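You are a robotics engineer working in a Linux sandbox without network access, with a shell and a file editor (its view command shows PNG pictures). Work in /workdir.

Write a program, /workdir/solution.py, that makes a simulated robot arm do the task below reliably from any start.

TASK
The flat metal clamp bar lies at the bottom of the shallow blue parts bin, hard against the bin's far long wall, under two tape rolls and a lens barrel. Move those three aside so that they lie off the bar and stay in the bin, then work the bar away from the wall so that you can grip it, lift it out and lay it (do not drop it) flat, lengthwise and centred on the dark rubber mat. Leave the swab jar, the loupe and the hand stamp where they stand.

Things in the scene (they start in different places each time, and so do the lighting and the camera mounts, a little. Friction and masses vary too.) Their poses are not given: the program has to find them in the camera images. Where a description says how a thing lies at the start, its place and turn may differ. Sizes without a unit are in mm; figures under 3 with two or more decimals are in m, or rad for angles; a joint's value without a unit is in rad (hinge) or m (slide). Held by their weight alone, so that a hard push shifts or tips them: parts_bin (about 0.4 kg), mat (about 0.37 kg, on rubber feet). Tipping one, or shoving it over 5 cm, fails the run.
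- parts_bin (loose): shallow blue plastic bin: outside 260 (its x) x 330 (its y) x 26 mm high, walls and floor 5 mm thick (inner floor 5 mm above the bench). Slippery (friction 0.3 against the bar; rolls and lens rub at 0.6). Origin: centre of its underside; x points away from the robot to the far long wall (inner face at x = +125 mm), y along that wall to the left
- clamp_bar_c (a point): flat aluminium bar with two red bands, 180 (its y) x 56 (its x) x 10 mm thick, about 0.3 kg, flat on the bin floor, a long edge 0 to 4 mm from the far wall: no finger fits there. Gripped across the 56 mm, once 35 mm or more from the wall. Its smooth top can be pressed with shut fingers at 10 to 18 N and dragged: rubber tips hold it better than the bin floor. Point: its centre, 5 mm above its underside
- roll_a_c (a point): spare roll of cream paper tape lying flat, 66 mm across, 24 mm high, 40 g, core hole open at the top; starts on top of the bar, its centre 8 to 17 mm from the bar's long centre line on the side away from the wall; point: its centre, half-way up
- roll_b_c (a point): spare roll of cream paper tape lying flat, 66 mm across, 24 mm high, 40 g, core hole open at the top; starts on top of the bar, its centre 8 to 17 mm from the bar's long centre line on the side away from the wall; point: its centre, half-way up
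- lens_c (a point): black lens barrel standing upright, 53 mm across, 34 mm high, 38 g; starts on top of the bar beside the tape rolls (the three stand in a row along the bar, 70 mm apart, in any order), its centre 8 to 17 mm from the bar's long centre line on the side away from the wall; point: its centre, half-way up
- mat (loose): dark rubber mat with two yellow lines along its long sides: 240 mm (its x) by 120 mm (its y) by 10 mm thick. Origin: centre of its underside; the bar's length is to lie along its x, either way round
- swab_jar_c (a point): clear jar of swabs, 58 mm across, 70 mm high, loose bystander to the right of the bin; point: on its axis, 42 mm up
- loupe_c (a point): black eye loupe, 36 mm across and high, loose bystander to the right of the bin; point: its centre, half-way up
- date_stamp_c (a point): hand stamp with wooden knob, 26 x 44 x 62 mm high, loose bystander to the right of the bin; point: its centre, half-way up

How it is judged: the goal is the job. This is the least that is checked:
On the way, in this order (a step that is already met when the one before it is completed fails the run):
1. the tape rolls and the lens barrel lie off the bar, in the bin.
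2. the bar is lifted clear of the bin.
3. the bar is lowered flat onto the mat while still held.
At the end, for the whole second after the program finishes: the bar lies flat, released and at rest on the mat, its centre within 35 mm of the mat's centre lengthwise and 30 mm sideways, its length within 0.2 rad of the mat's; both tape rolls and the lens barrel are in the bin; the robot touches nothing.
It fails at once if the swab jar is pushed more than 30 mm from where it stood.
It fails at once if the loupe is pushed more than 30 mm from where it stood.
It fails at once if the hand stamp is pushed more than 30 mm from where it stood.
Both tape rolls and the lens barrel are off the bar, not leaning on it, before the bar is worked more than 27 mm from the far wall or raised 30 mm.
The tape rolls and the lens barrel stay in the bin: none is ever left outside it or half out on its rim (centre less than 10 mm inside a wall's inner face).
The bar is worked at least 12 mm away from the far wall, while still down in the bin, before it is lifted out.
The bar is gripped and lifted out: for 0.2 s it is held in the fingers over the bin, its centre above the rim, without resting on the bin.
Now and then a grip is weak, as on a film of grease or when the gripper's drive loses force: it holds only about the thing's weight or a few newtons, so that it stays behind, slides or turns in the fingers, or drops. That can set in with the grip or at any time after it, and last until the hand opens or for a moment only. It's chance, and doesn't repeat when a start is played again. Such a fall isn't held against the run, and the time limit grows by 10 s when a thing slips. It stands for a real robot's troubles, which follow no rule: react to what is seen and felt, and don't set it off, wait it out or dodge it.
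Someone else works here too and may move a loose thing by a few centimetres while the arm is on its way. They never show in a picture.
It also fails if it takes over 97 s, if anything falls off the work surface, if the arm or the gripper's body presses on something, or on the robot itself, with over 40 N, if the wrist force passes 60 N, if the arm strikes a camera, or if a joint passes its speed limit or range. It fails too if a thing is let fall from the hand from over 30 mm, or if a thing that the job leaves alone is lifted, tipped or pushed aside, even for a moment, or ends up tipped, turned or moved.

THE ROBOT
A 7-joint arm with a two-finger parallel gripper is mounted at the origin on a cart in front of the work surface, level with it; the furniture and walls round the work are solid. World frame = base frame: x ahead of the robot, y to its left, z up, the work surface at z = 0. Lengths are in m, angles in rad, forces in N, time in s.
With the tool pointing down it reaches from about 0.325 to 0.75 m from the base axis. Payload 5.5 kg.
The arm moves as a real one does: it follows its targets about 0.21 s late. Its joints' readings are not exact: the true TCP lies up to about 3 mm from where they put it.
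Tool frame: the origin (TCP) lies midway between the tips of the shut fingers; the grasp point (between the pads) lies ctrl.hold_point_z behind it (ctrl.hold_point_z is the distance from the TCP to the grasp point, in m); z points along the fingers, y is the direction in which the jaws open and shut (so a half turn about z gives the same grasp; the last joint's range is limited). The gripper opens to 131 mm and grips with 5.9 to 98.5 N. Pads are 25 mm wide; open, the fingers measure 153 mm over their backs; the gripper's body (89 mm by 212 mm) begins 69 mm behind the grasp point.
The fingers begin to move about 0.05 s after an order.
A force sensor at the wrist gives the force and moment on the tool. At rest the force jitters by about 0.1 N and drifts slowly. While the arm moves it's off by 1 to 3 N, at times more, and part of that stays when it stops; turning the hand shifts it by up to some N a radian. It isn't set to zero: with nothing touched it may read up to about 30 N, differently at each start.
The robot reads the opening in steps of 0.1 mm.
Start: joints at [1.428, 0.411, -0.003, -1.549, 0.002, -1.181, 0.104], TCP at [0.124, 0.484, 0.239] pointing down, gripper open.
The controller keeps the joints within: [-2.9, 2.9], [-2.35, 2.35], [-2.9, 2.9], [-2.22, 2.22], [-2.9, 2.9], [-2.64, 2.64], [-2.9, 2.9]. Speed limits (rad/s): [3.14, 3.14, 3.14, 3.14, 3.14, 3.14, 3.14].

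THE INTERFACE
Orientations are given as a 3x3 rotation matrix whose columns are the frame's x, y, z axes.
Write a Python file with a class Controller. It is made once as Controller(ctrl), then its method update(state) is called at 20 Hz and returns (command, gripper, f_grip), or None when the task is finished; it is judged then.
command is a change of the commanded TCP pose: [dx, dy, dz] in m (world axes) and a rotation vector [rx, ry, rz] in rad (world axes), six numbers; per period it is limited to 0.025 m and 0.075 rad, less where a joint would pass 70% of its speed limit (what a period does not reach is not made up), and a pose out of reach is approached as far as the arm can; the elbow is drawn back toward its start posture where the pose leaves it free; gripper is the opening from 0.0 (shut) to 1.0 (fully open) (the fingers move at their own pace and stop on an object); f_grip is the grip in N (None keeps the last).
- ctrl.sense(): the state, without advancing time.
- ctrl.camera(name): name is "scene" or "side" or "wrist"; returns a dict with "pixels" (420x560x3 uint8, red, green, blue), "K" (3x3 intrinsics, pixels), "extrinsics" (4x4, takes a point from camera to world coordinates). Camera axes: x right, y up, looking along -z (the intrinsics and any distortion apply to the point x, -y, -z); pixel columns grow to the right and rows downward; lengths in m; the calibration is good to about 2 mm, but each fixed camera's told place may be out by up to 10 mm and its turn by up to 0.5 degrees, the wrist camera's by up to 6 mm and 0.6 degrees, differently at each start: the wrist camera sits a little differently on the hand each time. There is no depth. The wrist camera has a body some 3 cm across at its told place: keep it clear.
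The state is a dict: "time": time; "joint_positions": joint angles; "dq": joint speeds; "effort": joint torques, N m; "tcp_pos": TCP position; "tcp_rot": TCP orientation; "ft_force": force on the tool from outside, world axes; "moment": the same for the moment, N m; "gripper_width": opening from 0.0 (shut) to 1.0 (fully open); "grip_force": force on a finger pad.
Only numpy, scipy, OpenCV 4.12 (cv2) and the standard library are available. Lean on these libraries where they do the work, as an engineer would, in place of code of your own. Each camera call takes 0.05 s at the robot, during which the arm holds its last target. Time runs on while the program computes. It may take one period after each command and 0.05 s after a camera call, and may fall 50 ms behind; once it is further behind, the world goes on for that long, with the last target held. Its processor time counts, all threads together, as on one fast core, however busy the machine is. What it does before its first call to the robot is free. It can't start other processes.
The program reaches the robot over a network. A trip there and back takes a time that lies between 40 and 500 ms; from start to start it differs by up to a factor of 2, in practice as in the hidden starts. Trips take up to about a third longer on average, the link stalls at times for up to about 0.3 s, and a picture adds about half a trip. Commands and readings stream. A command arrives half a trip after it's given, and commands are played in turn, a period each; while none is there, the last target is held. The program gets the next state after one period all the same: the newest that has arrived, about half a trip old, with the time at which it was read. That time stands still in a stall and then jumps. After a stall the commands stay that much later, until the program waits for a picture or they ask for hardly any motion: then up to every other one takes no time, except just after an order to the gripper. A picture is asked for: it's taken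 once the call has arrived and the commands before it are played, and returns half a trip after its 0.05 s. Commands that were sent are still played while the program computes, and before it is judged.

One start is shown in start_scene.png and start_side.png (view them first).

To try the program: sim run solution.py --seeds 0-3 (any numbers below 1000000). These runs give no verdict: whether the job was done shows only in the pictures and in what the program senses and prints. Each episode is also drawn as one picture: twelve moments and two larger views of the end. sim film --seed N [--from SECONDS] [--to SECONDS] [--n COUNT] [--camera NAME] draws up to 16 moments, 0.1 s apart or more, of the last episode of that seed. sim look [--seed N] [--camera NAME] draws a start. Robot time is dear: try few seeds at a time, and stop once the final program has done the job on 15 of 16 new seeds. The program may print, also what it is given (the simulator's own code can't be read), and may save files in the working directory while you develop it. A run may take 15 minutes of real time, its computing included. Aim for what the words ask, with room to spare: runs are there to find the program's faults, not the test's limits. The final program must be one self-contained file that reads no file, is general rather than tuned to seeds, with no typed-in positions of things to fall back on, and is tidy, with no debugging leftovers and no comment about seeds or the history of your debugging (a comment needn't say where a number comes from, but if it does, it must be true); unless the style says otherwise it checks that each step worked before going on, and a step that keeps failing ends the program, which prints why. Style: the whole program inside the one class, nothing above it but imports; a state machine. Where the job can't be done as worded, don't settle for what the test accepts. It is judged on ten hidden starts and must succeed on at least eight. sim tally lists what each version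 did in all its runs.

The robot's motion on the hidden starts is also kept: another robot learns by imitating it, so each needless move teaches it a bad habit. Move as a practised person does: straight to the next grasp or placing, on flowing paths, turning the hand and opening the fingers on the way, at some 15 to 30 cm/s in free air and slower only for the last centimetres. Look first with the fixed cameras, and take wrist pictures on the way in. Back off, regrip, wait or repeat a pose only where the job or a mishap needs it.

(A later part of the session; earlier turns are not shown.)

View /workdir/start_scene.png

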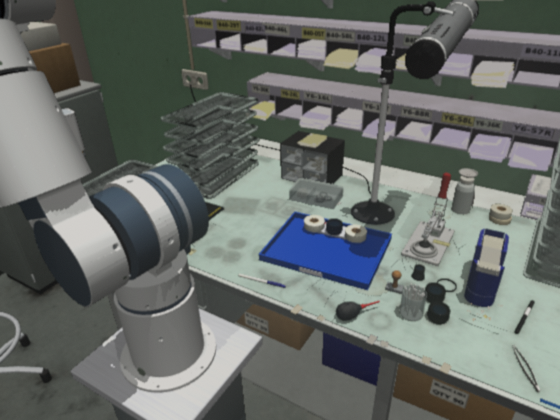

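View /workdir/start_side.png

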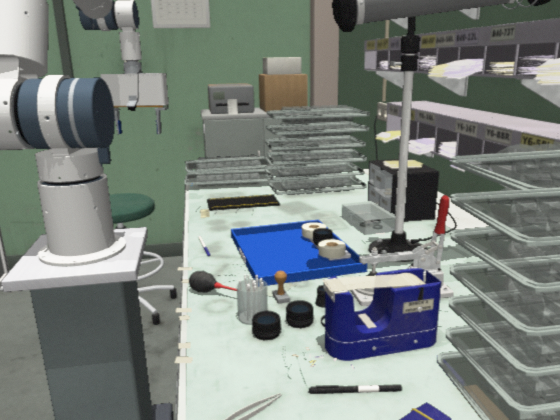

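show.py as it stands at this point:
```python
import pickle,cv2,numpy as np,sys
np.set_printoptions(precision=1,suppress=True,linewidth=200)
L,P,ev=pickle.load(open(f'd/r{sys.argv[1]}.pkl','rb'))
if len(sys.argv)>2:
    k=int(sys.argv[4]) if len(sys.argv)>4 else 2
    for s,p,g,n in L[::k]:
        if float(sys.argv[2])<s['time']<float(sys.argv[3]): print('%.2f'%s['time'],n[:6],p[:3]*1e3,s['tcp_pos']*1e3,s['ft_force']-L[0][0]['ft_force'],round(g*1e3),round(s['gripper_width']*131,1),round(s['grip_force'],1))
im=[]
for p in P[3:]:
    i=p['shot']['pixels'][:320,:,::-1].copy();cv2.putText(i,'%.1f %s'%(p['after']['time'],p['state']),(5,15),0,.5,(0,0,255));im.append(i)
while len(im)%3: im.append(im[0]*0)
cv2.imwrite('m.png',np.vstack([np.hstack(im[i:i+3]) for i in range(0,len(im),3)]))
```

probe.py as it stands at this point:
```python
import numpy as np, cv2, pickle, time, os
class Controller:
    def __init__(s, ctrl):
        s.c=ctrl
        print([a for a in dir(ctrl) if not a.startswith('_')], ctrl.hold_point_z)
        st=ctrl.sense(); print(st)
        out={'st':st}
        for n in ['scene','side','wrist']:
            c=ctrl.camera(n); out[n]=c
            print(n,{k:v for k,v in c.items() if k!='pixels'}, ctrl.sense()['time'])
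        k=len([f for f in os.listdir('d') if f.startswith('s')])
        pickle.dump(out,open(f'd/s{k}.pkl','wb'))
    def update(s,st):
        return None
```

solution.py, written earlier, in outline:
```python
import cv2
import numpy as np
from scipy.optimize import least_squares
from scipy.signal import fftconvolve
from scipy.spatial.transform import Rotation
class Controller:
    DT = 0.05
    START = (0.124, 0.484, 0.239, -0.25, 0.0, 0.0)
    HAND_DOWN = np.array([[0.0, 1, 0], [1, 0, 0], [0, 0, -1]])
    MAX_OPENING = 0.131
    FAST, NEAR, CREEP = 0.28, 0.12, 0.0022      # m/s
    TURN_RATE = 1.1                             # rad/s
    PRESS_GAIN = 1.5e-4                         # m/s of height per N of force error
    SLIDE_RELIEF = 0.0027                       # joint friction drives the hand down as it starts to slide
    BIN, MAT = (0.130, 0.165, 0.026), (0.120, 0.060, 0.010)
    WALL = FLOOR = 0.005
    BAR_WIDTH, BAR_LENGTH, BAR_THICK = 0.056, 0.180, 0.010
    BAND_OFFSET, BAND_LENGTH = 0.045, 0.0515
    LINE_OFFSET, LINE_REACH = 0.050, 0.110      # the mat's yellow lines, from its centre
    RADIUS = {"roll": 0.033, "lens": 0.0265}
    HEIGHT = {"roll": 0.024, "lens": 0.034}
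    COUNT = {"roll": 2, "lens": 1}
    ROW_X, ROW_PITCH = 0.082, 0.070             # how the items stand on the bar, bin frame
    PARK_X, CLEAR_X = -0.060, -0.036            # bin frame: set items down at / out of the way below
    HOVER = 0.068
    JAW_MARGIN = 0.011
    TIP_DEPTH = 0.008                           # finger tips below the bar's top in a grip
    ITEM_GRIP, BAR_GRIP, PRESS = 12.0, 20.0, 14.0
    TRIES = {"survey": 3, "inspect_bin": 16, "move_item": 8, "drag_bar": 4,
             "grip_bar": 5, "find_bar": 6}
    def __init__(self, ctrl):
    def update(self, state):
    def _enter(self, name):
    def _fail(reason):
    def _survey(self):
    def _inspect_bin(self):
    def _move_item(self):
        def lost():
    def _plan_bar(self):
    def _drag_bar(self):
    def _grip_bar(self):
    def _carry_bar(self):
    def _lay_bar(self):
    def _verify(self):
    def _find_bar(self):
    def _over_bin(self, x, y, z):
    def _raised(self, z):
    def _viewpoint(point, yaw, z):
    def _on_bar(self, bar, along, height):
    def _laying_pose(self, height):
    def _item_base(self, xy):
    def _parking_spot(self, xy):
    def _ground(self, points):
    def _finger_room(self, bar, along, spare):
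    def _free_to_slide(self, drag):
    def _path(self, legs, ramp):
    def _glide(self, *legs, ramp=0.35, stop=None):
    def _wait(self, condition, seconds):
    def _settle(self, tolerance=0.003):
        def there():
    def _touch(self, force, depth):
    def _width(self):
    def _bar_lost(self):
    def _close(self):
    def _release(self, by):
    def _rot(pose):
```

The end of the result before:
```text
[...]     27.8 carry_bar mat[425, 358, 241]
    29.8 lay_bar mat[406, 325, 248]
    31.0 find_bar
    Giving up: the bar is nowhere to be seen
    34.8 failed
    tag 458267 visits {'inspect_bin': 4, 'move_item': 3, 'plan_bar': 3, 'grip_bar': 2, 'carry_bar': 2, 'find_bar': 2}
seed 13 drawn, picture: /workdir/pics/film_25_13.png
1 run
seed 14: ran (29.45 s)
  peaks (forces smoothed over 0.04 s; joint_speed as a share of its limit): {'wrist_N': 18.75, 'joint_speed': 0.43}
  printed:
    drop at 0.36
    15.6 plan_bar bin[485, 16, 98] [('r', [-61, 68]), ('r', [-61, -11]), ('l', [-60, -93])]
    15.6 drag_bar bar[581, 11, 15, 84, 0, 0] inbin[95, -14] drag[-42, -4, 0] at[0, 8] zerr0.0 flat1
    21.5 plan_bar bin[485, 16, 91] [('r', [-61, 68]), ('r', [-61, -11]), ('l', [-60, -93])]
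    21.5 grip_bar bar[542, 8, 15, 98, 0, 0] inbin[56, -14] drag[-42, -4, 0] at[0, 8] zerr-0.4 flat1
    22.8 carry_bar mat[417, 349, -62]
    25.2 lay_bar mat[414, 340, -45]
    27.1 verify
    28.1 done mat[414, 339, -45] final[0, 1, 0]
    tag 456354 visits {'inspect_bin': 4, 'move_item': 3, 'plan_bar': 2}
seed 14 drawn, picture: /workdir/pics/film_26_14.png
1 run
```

```bash
cd /workdir; cat > sv.py <<'E'
import pickle,cv2,numpy as np,glob
from solution import Controller as C
class W:
    def camera(s,n): return d[n]
ims=[]
for t in (474023,474231):
    L,P,ev=pickle.load(open(f'd/r{t}.pkl','rb'));c=C(W());d={'scene':P[0]['shot'],'side':P[1]['shot']}
    v=c._picture('side');print(c._find_bin(c._picture('scene')),c._find_bin(v),c._find_mat(v))
    dk,l=c._mat_colours(v);im=d['side']['pixels'][:,:,::-1];m=im.copy();m[dk]=(255,0,255);m[l]=(0,0,255)
    ims.append(np.hstack([cv2.resize(a[170:240,170:310],None,fx=6,fy=6,interpolation=0) for a in(im,m)]))
cv2.imwrite('m2.png',np.vstack(ims))
E
python3 sv.py; python3 show.py 458267 23.8 25.5; python3 show.py 445252 29.7 41 4; cp m.png m3.png;python3 show.py 458267
```

View /workdir/m2.png

View /workdir/m.png

View /workdir/m3.png

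```text
[ 0.57108088 -0.06305383 -0.15152269] [ 0.55994455 -0.04586425 -0.09789824] None
[ 0.50536018  0.02511518 -0.19199248] [ 0.52437535  0.05355204 -0.18591164] None
23.90 grip_b [605.4  37.7   6.5] [607.4  38.9  11.5] [ 0.1 -0.9  0.1] 78 78.1 0.0
24.01 grip_b [605.4  37.7   6.5] [606.2  38.8   8.1] [ 0.6 -1.  -0. ] 0 78.1 0.0
24.11 grip_b [605.4  37.7   6.5] [606.   38.9   7.1] [ 0.4 -0.7  0.1] 0 78.1 0.0
24.21 grip_b [605.4  37.7   6.5] [606.   38.5   6.8] [ 0.4 -0.6  0. ] 0 70.0 0.0
24.31 grip_b [605.4  37.7   6.5] [606.   38.4   6.6] [0.  0.3 2.8] 0 55.7 20.0
24.40 carry_ [605.4  37.7   7.3] [606.   38.4   6.6] [-0.2  0.1  2.6] 0 55.7 20.0
24.51 carry_ [605.4  37.7  11.6] [606.   38.3   6.5] [ 1.3 -0.4  2.2] 0 55.7 20.0
24.60 carry_ [605.4  37.7  21.3] [606.   38.2   6.3] [ 1.7 -0.5  1.4] 0 55.7 20.0
24.69 carry_ [605.4  37.7  34.5] [606.   38.2   6.3] [ 1.7 -0.4  1.3] 0 55.7 20.0
24.80 carry_ [604.5  39.1  47.6] [603.2  37.8   6.6] [ 1.3 -0.8 -2.6] 0 55.7 20.0
24.91 carry_ [601.7  43.4  57. ] [601.3  36.7  14.8] [ 4.8 -0.4 -0.8] 0 48.8 0.0
25.00 carry_ [600.7  44.7  60. ] [602.1  36.1  27.3] [ 0.6 -0.1  0.3] 0 10.6 0.0
25.11 find_b [600.8  43.3  62.3] [603.8  38.3  42.4] [ 1.  -0.9  0.8] 3 1.1 0.0
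25.21 find_b [600.9  36.   74.1] [602.8  42.7  52. ] [ 0.1 -0.3  1.4] 3 1.1 0.0
25.30 find_b [601.   22.8  95.5] [601.7  44.3  56.6] [ 0.7 -0.1  0.8] 131 2.8 0.0
25.41 find_b [601.2   9.9 116.5] [599.8  43.5  61.1] [ 0.3 -0.7 -0.8] 131 3.1 0.0
30.01 grip_b [467.6 110.6  92.5] [465.7 112.5  98.7] [0.1 1.3 0.2] 78 131.0 0.0
30.21 grip_b [493.4 126.1  76.4] [465.  109.6  95.4] [0.1 2.3 1.1] 78 99.9 0.0
30.41 grip_b [510.8 136.7  59.6] [472.9 112.4  89.2] [-0.9  0.8  1.3] 78 78.5 0.0
30.61 grip_b [511.4 137.3  45.5] [495.9 127.5  73.3] [-0.4  1.8  0.5] 78 78.1 0.0
30.81 grip_b [511.2 137.4  34.5] [506.4 134.6  57.1] [-0.2  2.3 -0.1] 78 78.1 0.0
31.01 grip_b [511.2 137.4  33.1] [511.4 137.4  44.5] [ 0.1  2.  -0.1] 78 78.1 0.0
31.21 grip_b [511.2 137.4  33.1] [512.8 138.3  35.9] [0.1 1.7 0.7] 78 78.1 0.0
31.41 grip_b [511.2 137.4  32.6] [512.  137.9  33.5] [-0.1  1.4  0.8] 78 78.1 0.0
31.61 grip_b [511.2 137.4  32.2] [511.3 137.7  32.3] [-0.3  1.4  0.9] 78 78.1 0.0
31.80 grip_b [511.2 137.4  31.8] [511.  137.6  31.5] [0.  1.2 0.6] 78 78.1 0.0
32.01 grip_b [511.2 137.4  31.3] [510.7 137.5  30.7] [-0.   1.2  1. ] 78 78.1 0.0
32.21 grip_b [511.2 137.4  30.9] [510.5 137.4  29.9] [0.1 1.4 0.8] 78 78.1 0.0
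32.41 grip_b [511.2 137.4  30.4] [510.6 137.4  29.8] [0.1 1.4 0.7] 78 78.1 0.0
32.58 grip_b [511.2 137.4  30. ] [511.1 137.6  30.2] [0.2 1.7 0.3] 78 78.1 0.0
32.80 grip_b [511.2 137.4  29.6] [511.2 137.7  29.9] [0.  1.4 0.4] 78 78.1 0.0
33.01 grip_b [511.2 137.4  29.1] [511.3 137.7  29.6] [0.  1.5 0.4] 78 78.1 0.0
33.21 grip_b [511.2 137.4  28.7] [511.3 137.7  29.2] [0.1 1.2 0.4] 78 78.1 0.0
33.41 grip_b [511.2 137.4  28.2] [511.3 137.7  28.8] [0.  1.4 0.4] 78 78.1 0.0
33.60 grip_b [511.2 137.4  27.8] [511.3 137.7  28.4] [0.  1.5 0.3] 78 78.1 0.0
33.81 grip_b [511.2 137.4  27.4] [511.3 137.7  27.9] [0.2 1.5 0.3] 78 78.1 0.0
34.00 grip_b [511.2 137.4  27. ] [511.3 137.7  27.5] [0.2 1.5 0.5] 78 78.1 0.0
34.20 grip_b [511.2 137.4  27. ] [511.3 137.7  27.2] [0.3 1.5 0.5] 78 78.1 0.0
34.41 grip_b [511.2 137.4  27. ] [511.4 137.7  26.8] [0.1 1.4 0.5] 0 78.1 0.0
34.61 grip_b [511.2 137.4  27. ] [511.2 137.7  26.5] [0.1 1.2 0.5] 0 78.1 0.0
34.81 grip_b [511.2 137.4  27. ] [511.1 137.6  26.3] [0.3 1.2 0.5] 0 58.1 0.0
35.00 carry_ [511.2 137.4  29.3] [511.  137.7  26.4] [ 0.   1.4 -1.6] 0 55.6 44.0
35.21 carry_ [511.2 137.4  48.2] [511.3 137.8  26.5] [ 0.2  1.3 -1.8] 0 55.6 44.0
35.41 carry_ [508.2 141.8  73.3] [512.  138.   27.8] [ 0.3  1.5 -2.5] 0 55.6 44.0
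35.61 carry_ [486.5 174.1  81.8] [508.3 136.6  39.9] [-0.2  0.9 -2.8] 0 55.6 44.0
35.81 carry_ [455.4 220.3  81.8] [510.1 139.1  64.2] [ 1.3 -0.7 -1.4] 0 55.6 44.0
36.01 carry_ [424.1 266.8  81.7] [499.6 164.1  79.9] [ 1.2  1.3 -1.4] 0 55.6 44.0
36.21 carry_ [394.8 310.3  81.6] [469.4 206.3  82.5] [ 1.5  2.3 -0.9] 0 55.6 44.0
36.33 carry_ [382.7 328.3  81.5] [450.4 235.6  83.9] [ 0.7  3.1 -3. ] 0 55.6 44.0
36.98 lay_ba [383.2 330.4  80.6] [384.4 329.9  84.8] [ 1.   2.9 -1.2] 0 55.6 44.0
37.17 lay_ba [395.6 352.1  68. ] [383.4 329.5  82.3] [ 1.3  2.2 -1.8] 0 55.6 44.0
37.38 lay_ba [413.3 383.   50.1] [389.2 339.4  76.8] [ 1.2  1.2 -1.2] 0 55.6 44.0
37.58 lay_ba [423.4 400.6  34.7] [402.8 365.7  60.4] [ 0.9  2.5 -1.9] 0 55.6 44.0
37.77 lay_ba [423.8 401.3  22.6] [416.8 390.8  42.7] [ 1.6  3.2 -1.5] 0 55.6 44.0
37.98 lay_ba [423.8 401.3  14.9] [421.2 398.3  29.2] [ 1.   2.7 -2.4] 0 55.6 44.0
38.17 lay_ba [423.8 401.3  14.5] [424.1 401.9  19.8] [ 1.1  2.4 -1.8] 0 55.6 44.0
38.34 lay_ba [423.8 401.3  14.4] [425.2 403.2  16.4] [ 1.4  2.7 -1.6] 0 55.6 44.0
38.58 lay_ba [423.8 401.3  14. ] [423.9 401.7  13.7] [ 1.   2.2 -1.7] 0 55.6 44.0
38.77 lay_ba [423.8 401.3  13.5] [423.3 401.   12.2] [ 1.1  2.3 -1.8] 0 55.6 44.0
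38.98 lay_ba [423.8 401.3  13.1] [423.1 400.7  11.4] [ 1.1  2.  -1.1] 0 55.6 44.0
39.17 lay_ba [423.8 401.3  12.6] [423.7 401.4  12.5] [ 1.4  2.4 -1.4] 0 55.6 44.0
39.38 lay_ba [423.8 401.3  12.2] [423.8 401.6  12.4] [ 1.3  2.4 -1.5] 0 55.6 44.0
39.58 lay_ba [423.8 401.3  11.8] [423.8 401.6  12.1] [ 1.2  2.3 -1.4] 0 55.6 44.0
39.77 lay_ba [423.8 401.3  11.3] [423.8 401.7  11.7] [ 1.2  2.3 -1.5] 0 55.6 44.0
39.98 lay_ba [423.8 401.3  10.9] [423.9 401.7  11.3] [ 1.   2.4 -0.9] 0 55.6 44.0
40.17 lay_ba [423.8 401.3  10.4] [423.9 401.6  10.9] [ 1.   2.2 -0.1] 0 55.6 44.0
40.38 lay_ba [423.8 401.3  10.9] [423.9 401.6  10.8] [-0.8  1.1  5.7] 80 55.6 44.0
40.58 verify [423.8 401.3  12.8] [424.1 401.9  10.1] [0.9 2.5 1.7] 80 68.3 0.7
40.77 verify [423.8 401.3  40.9] [424.  401.7  10.3] [1.  2.5 0.9] 80 79.4 0.0
40.98 verify [423.8 401.3  80.4] [423.8 401.8  14.6] [ 1.4  2.6 -0.1] 80 79.6 0.0
```

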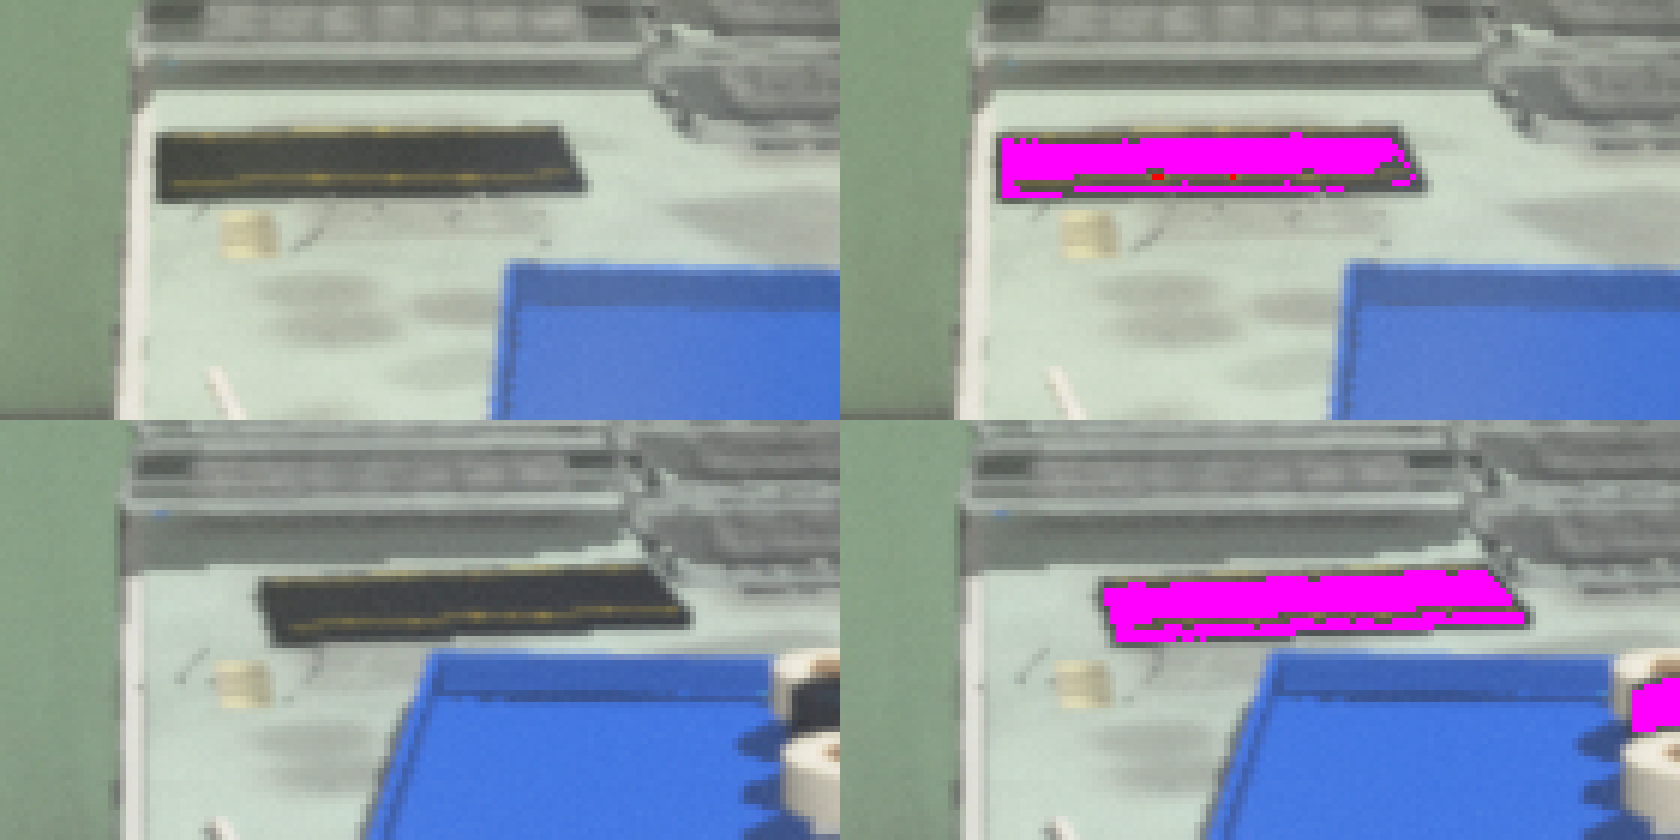

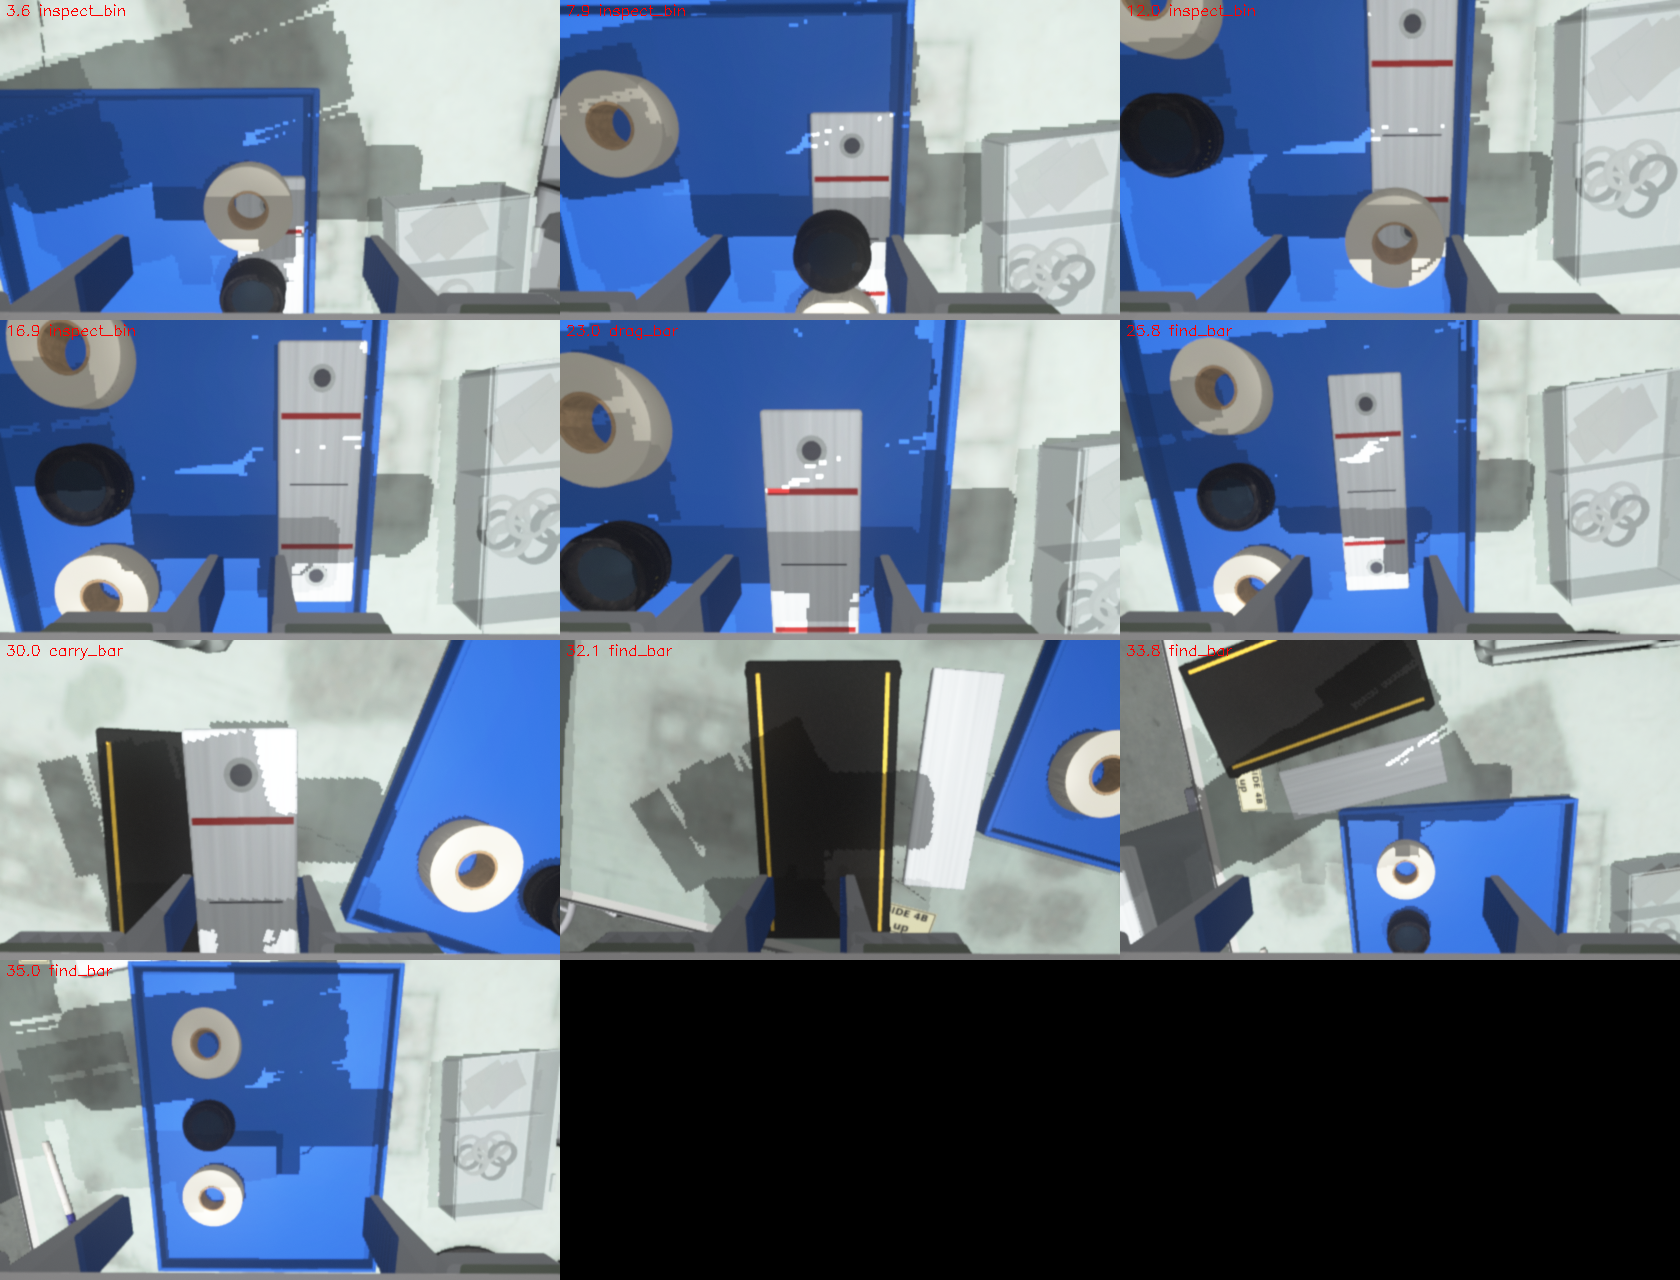

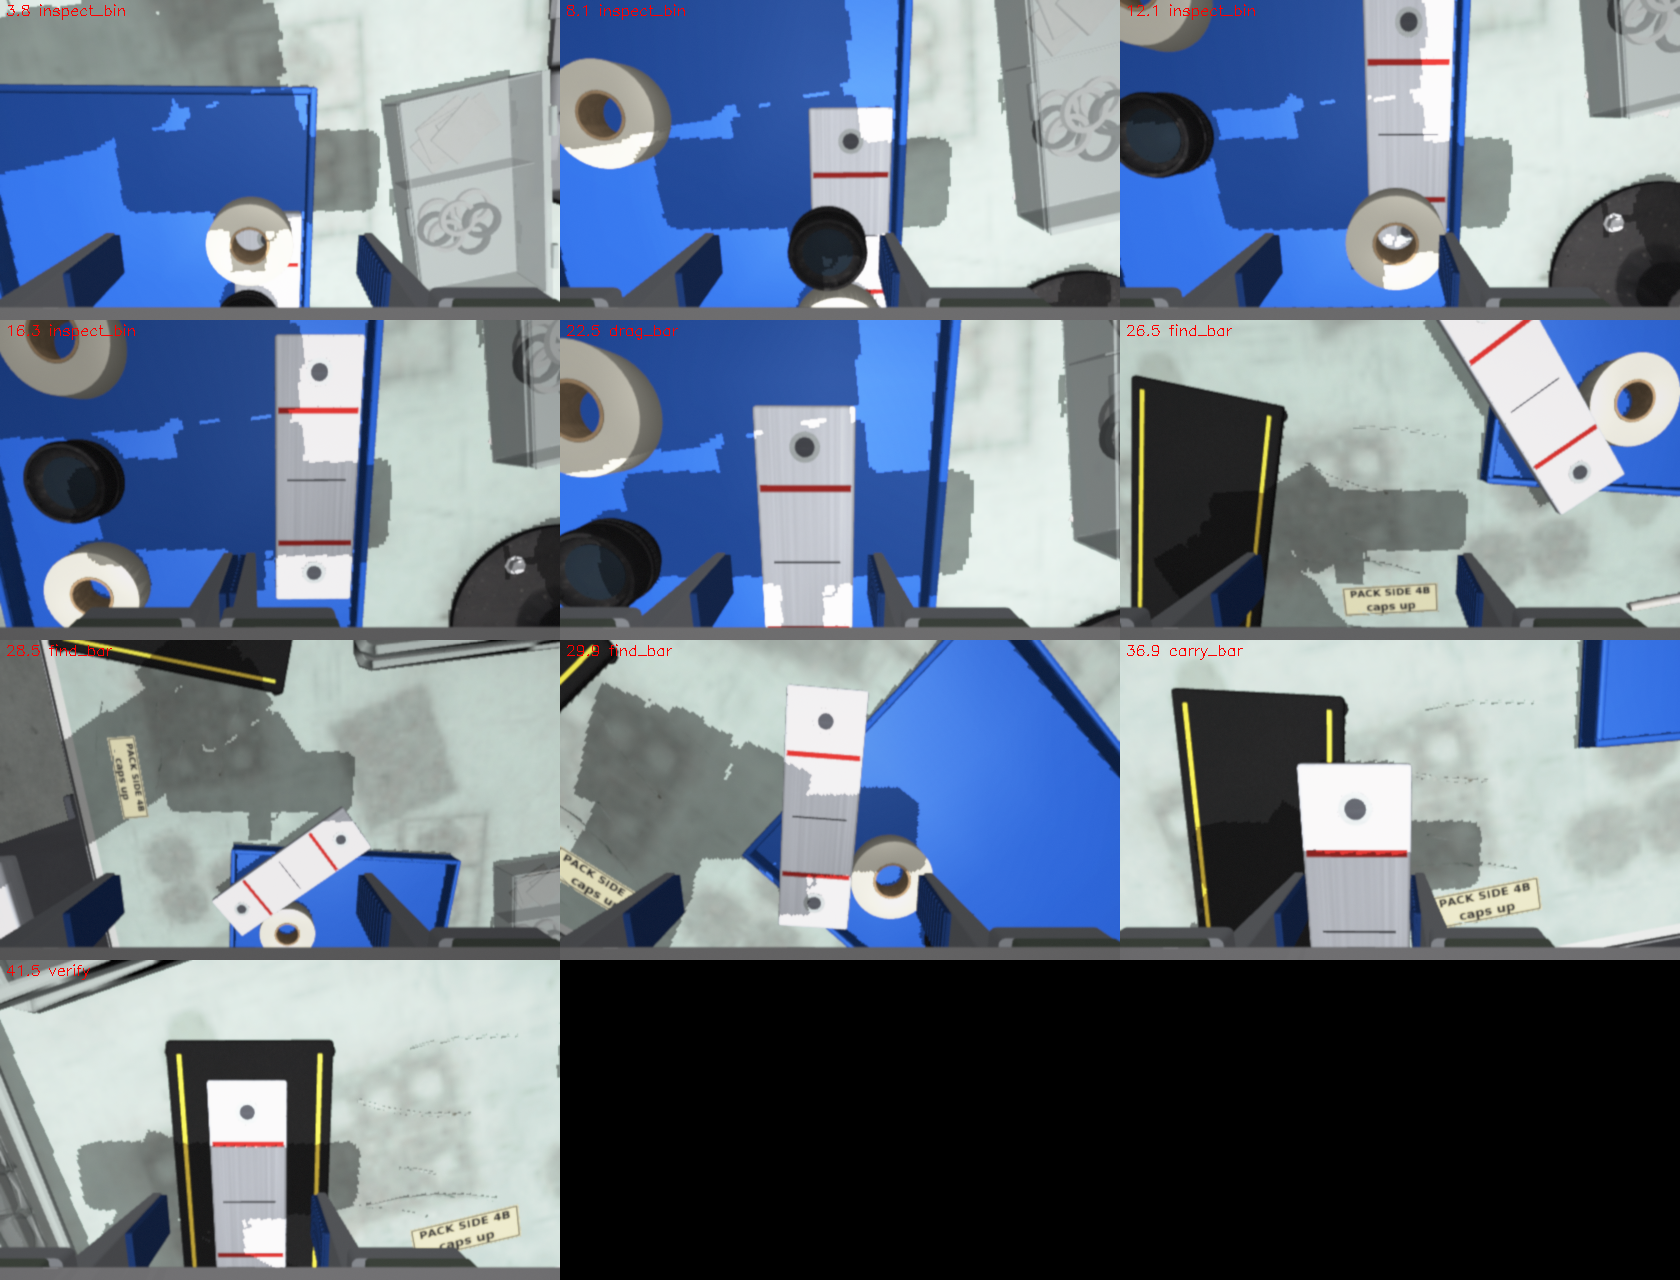

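```bash
cd /workdir; cat > probe.py <<'E'
import pickle
class Controller:
    def __init__(s, ctrl):
        out={n:ctrl.camera(n) for n in ['scene','side','wrist']}; out['st']=ctrl.sense()
        pickle.dump(out,open('d/t%d.pkl'%(abs(out['scene']['extrinsics'][0,3])*1e6),'wb'))
    def update(s,st): return None
E
sim run probe.py --seeds 100-129 | tail -1; cat > v6.py <<'E'
import pickle,cv2,numpy as np,glob
D=[pickle.load(open(f,'rb')) for f in sorted(glob.glob('d/t*.pkl'))]
def mon(f): 
    im=[f(d)[:,:,::-1] for d in D]; return np.vstack([np.hstack(im[i:i+6]) for i in range(0,30,6)])
cv2.imwrite('m.png',np.vstack([mon(lambda d:d['side']['pixels'][170:290,140:420]),mon(lambda d:d['scene']['pixels'][170:290,140:420]),mon(lambda d:cv2.resize(d['wrist']['pixels'][60:340],None,fx=.5,fy=.5))]))
E
python3 v6.py
```

View /workdir/m.png

```text
30 run
```

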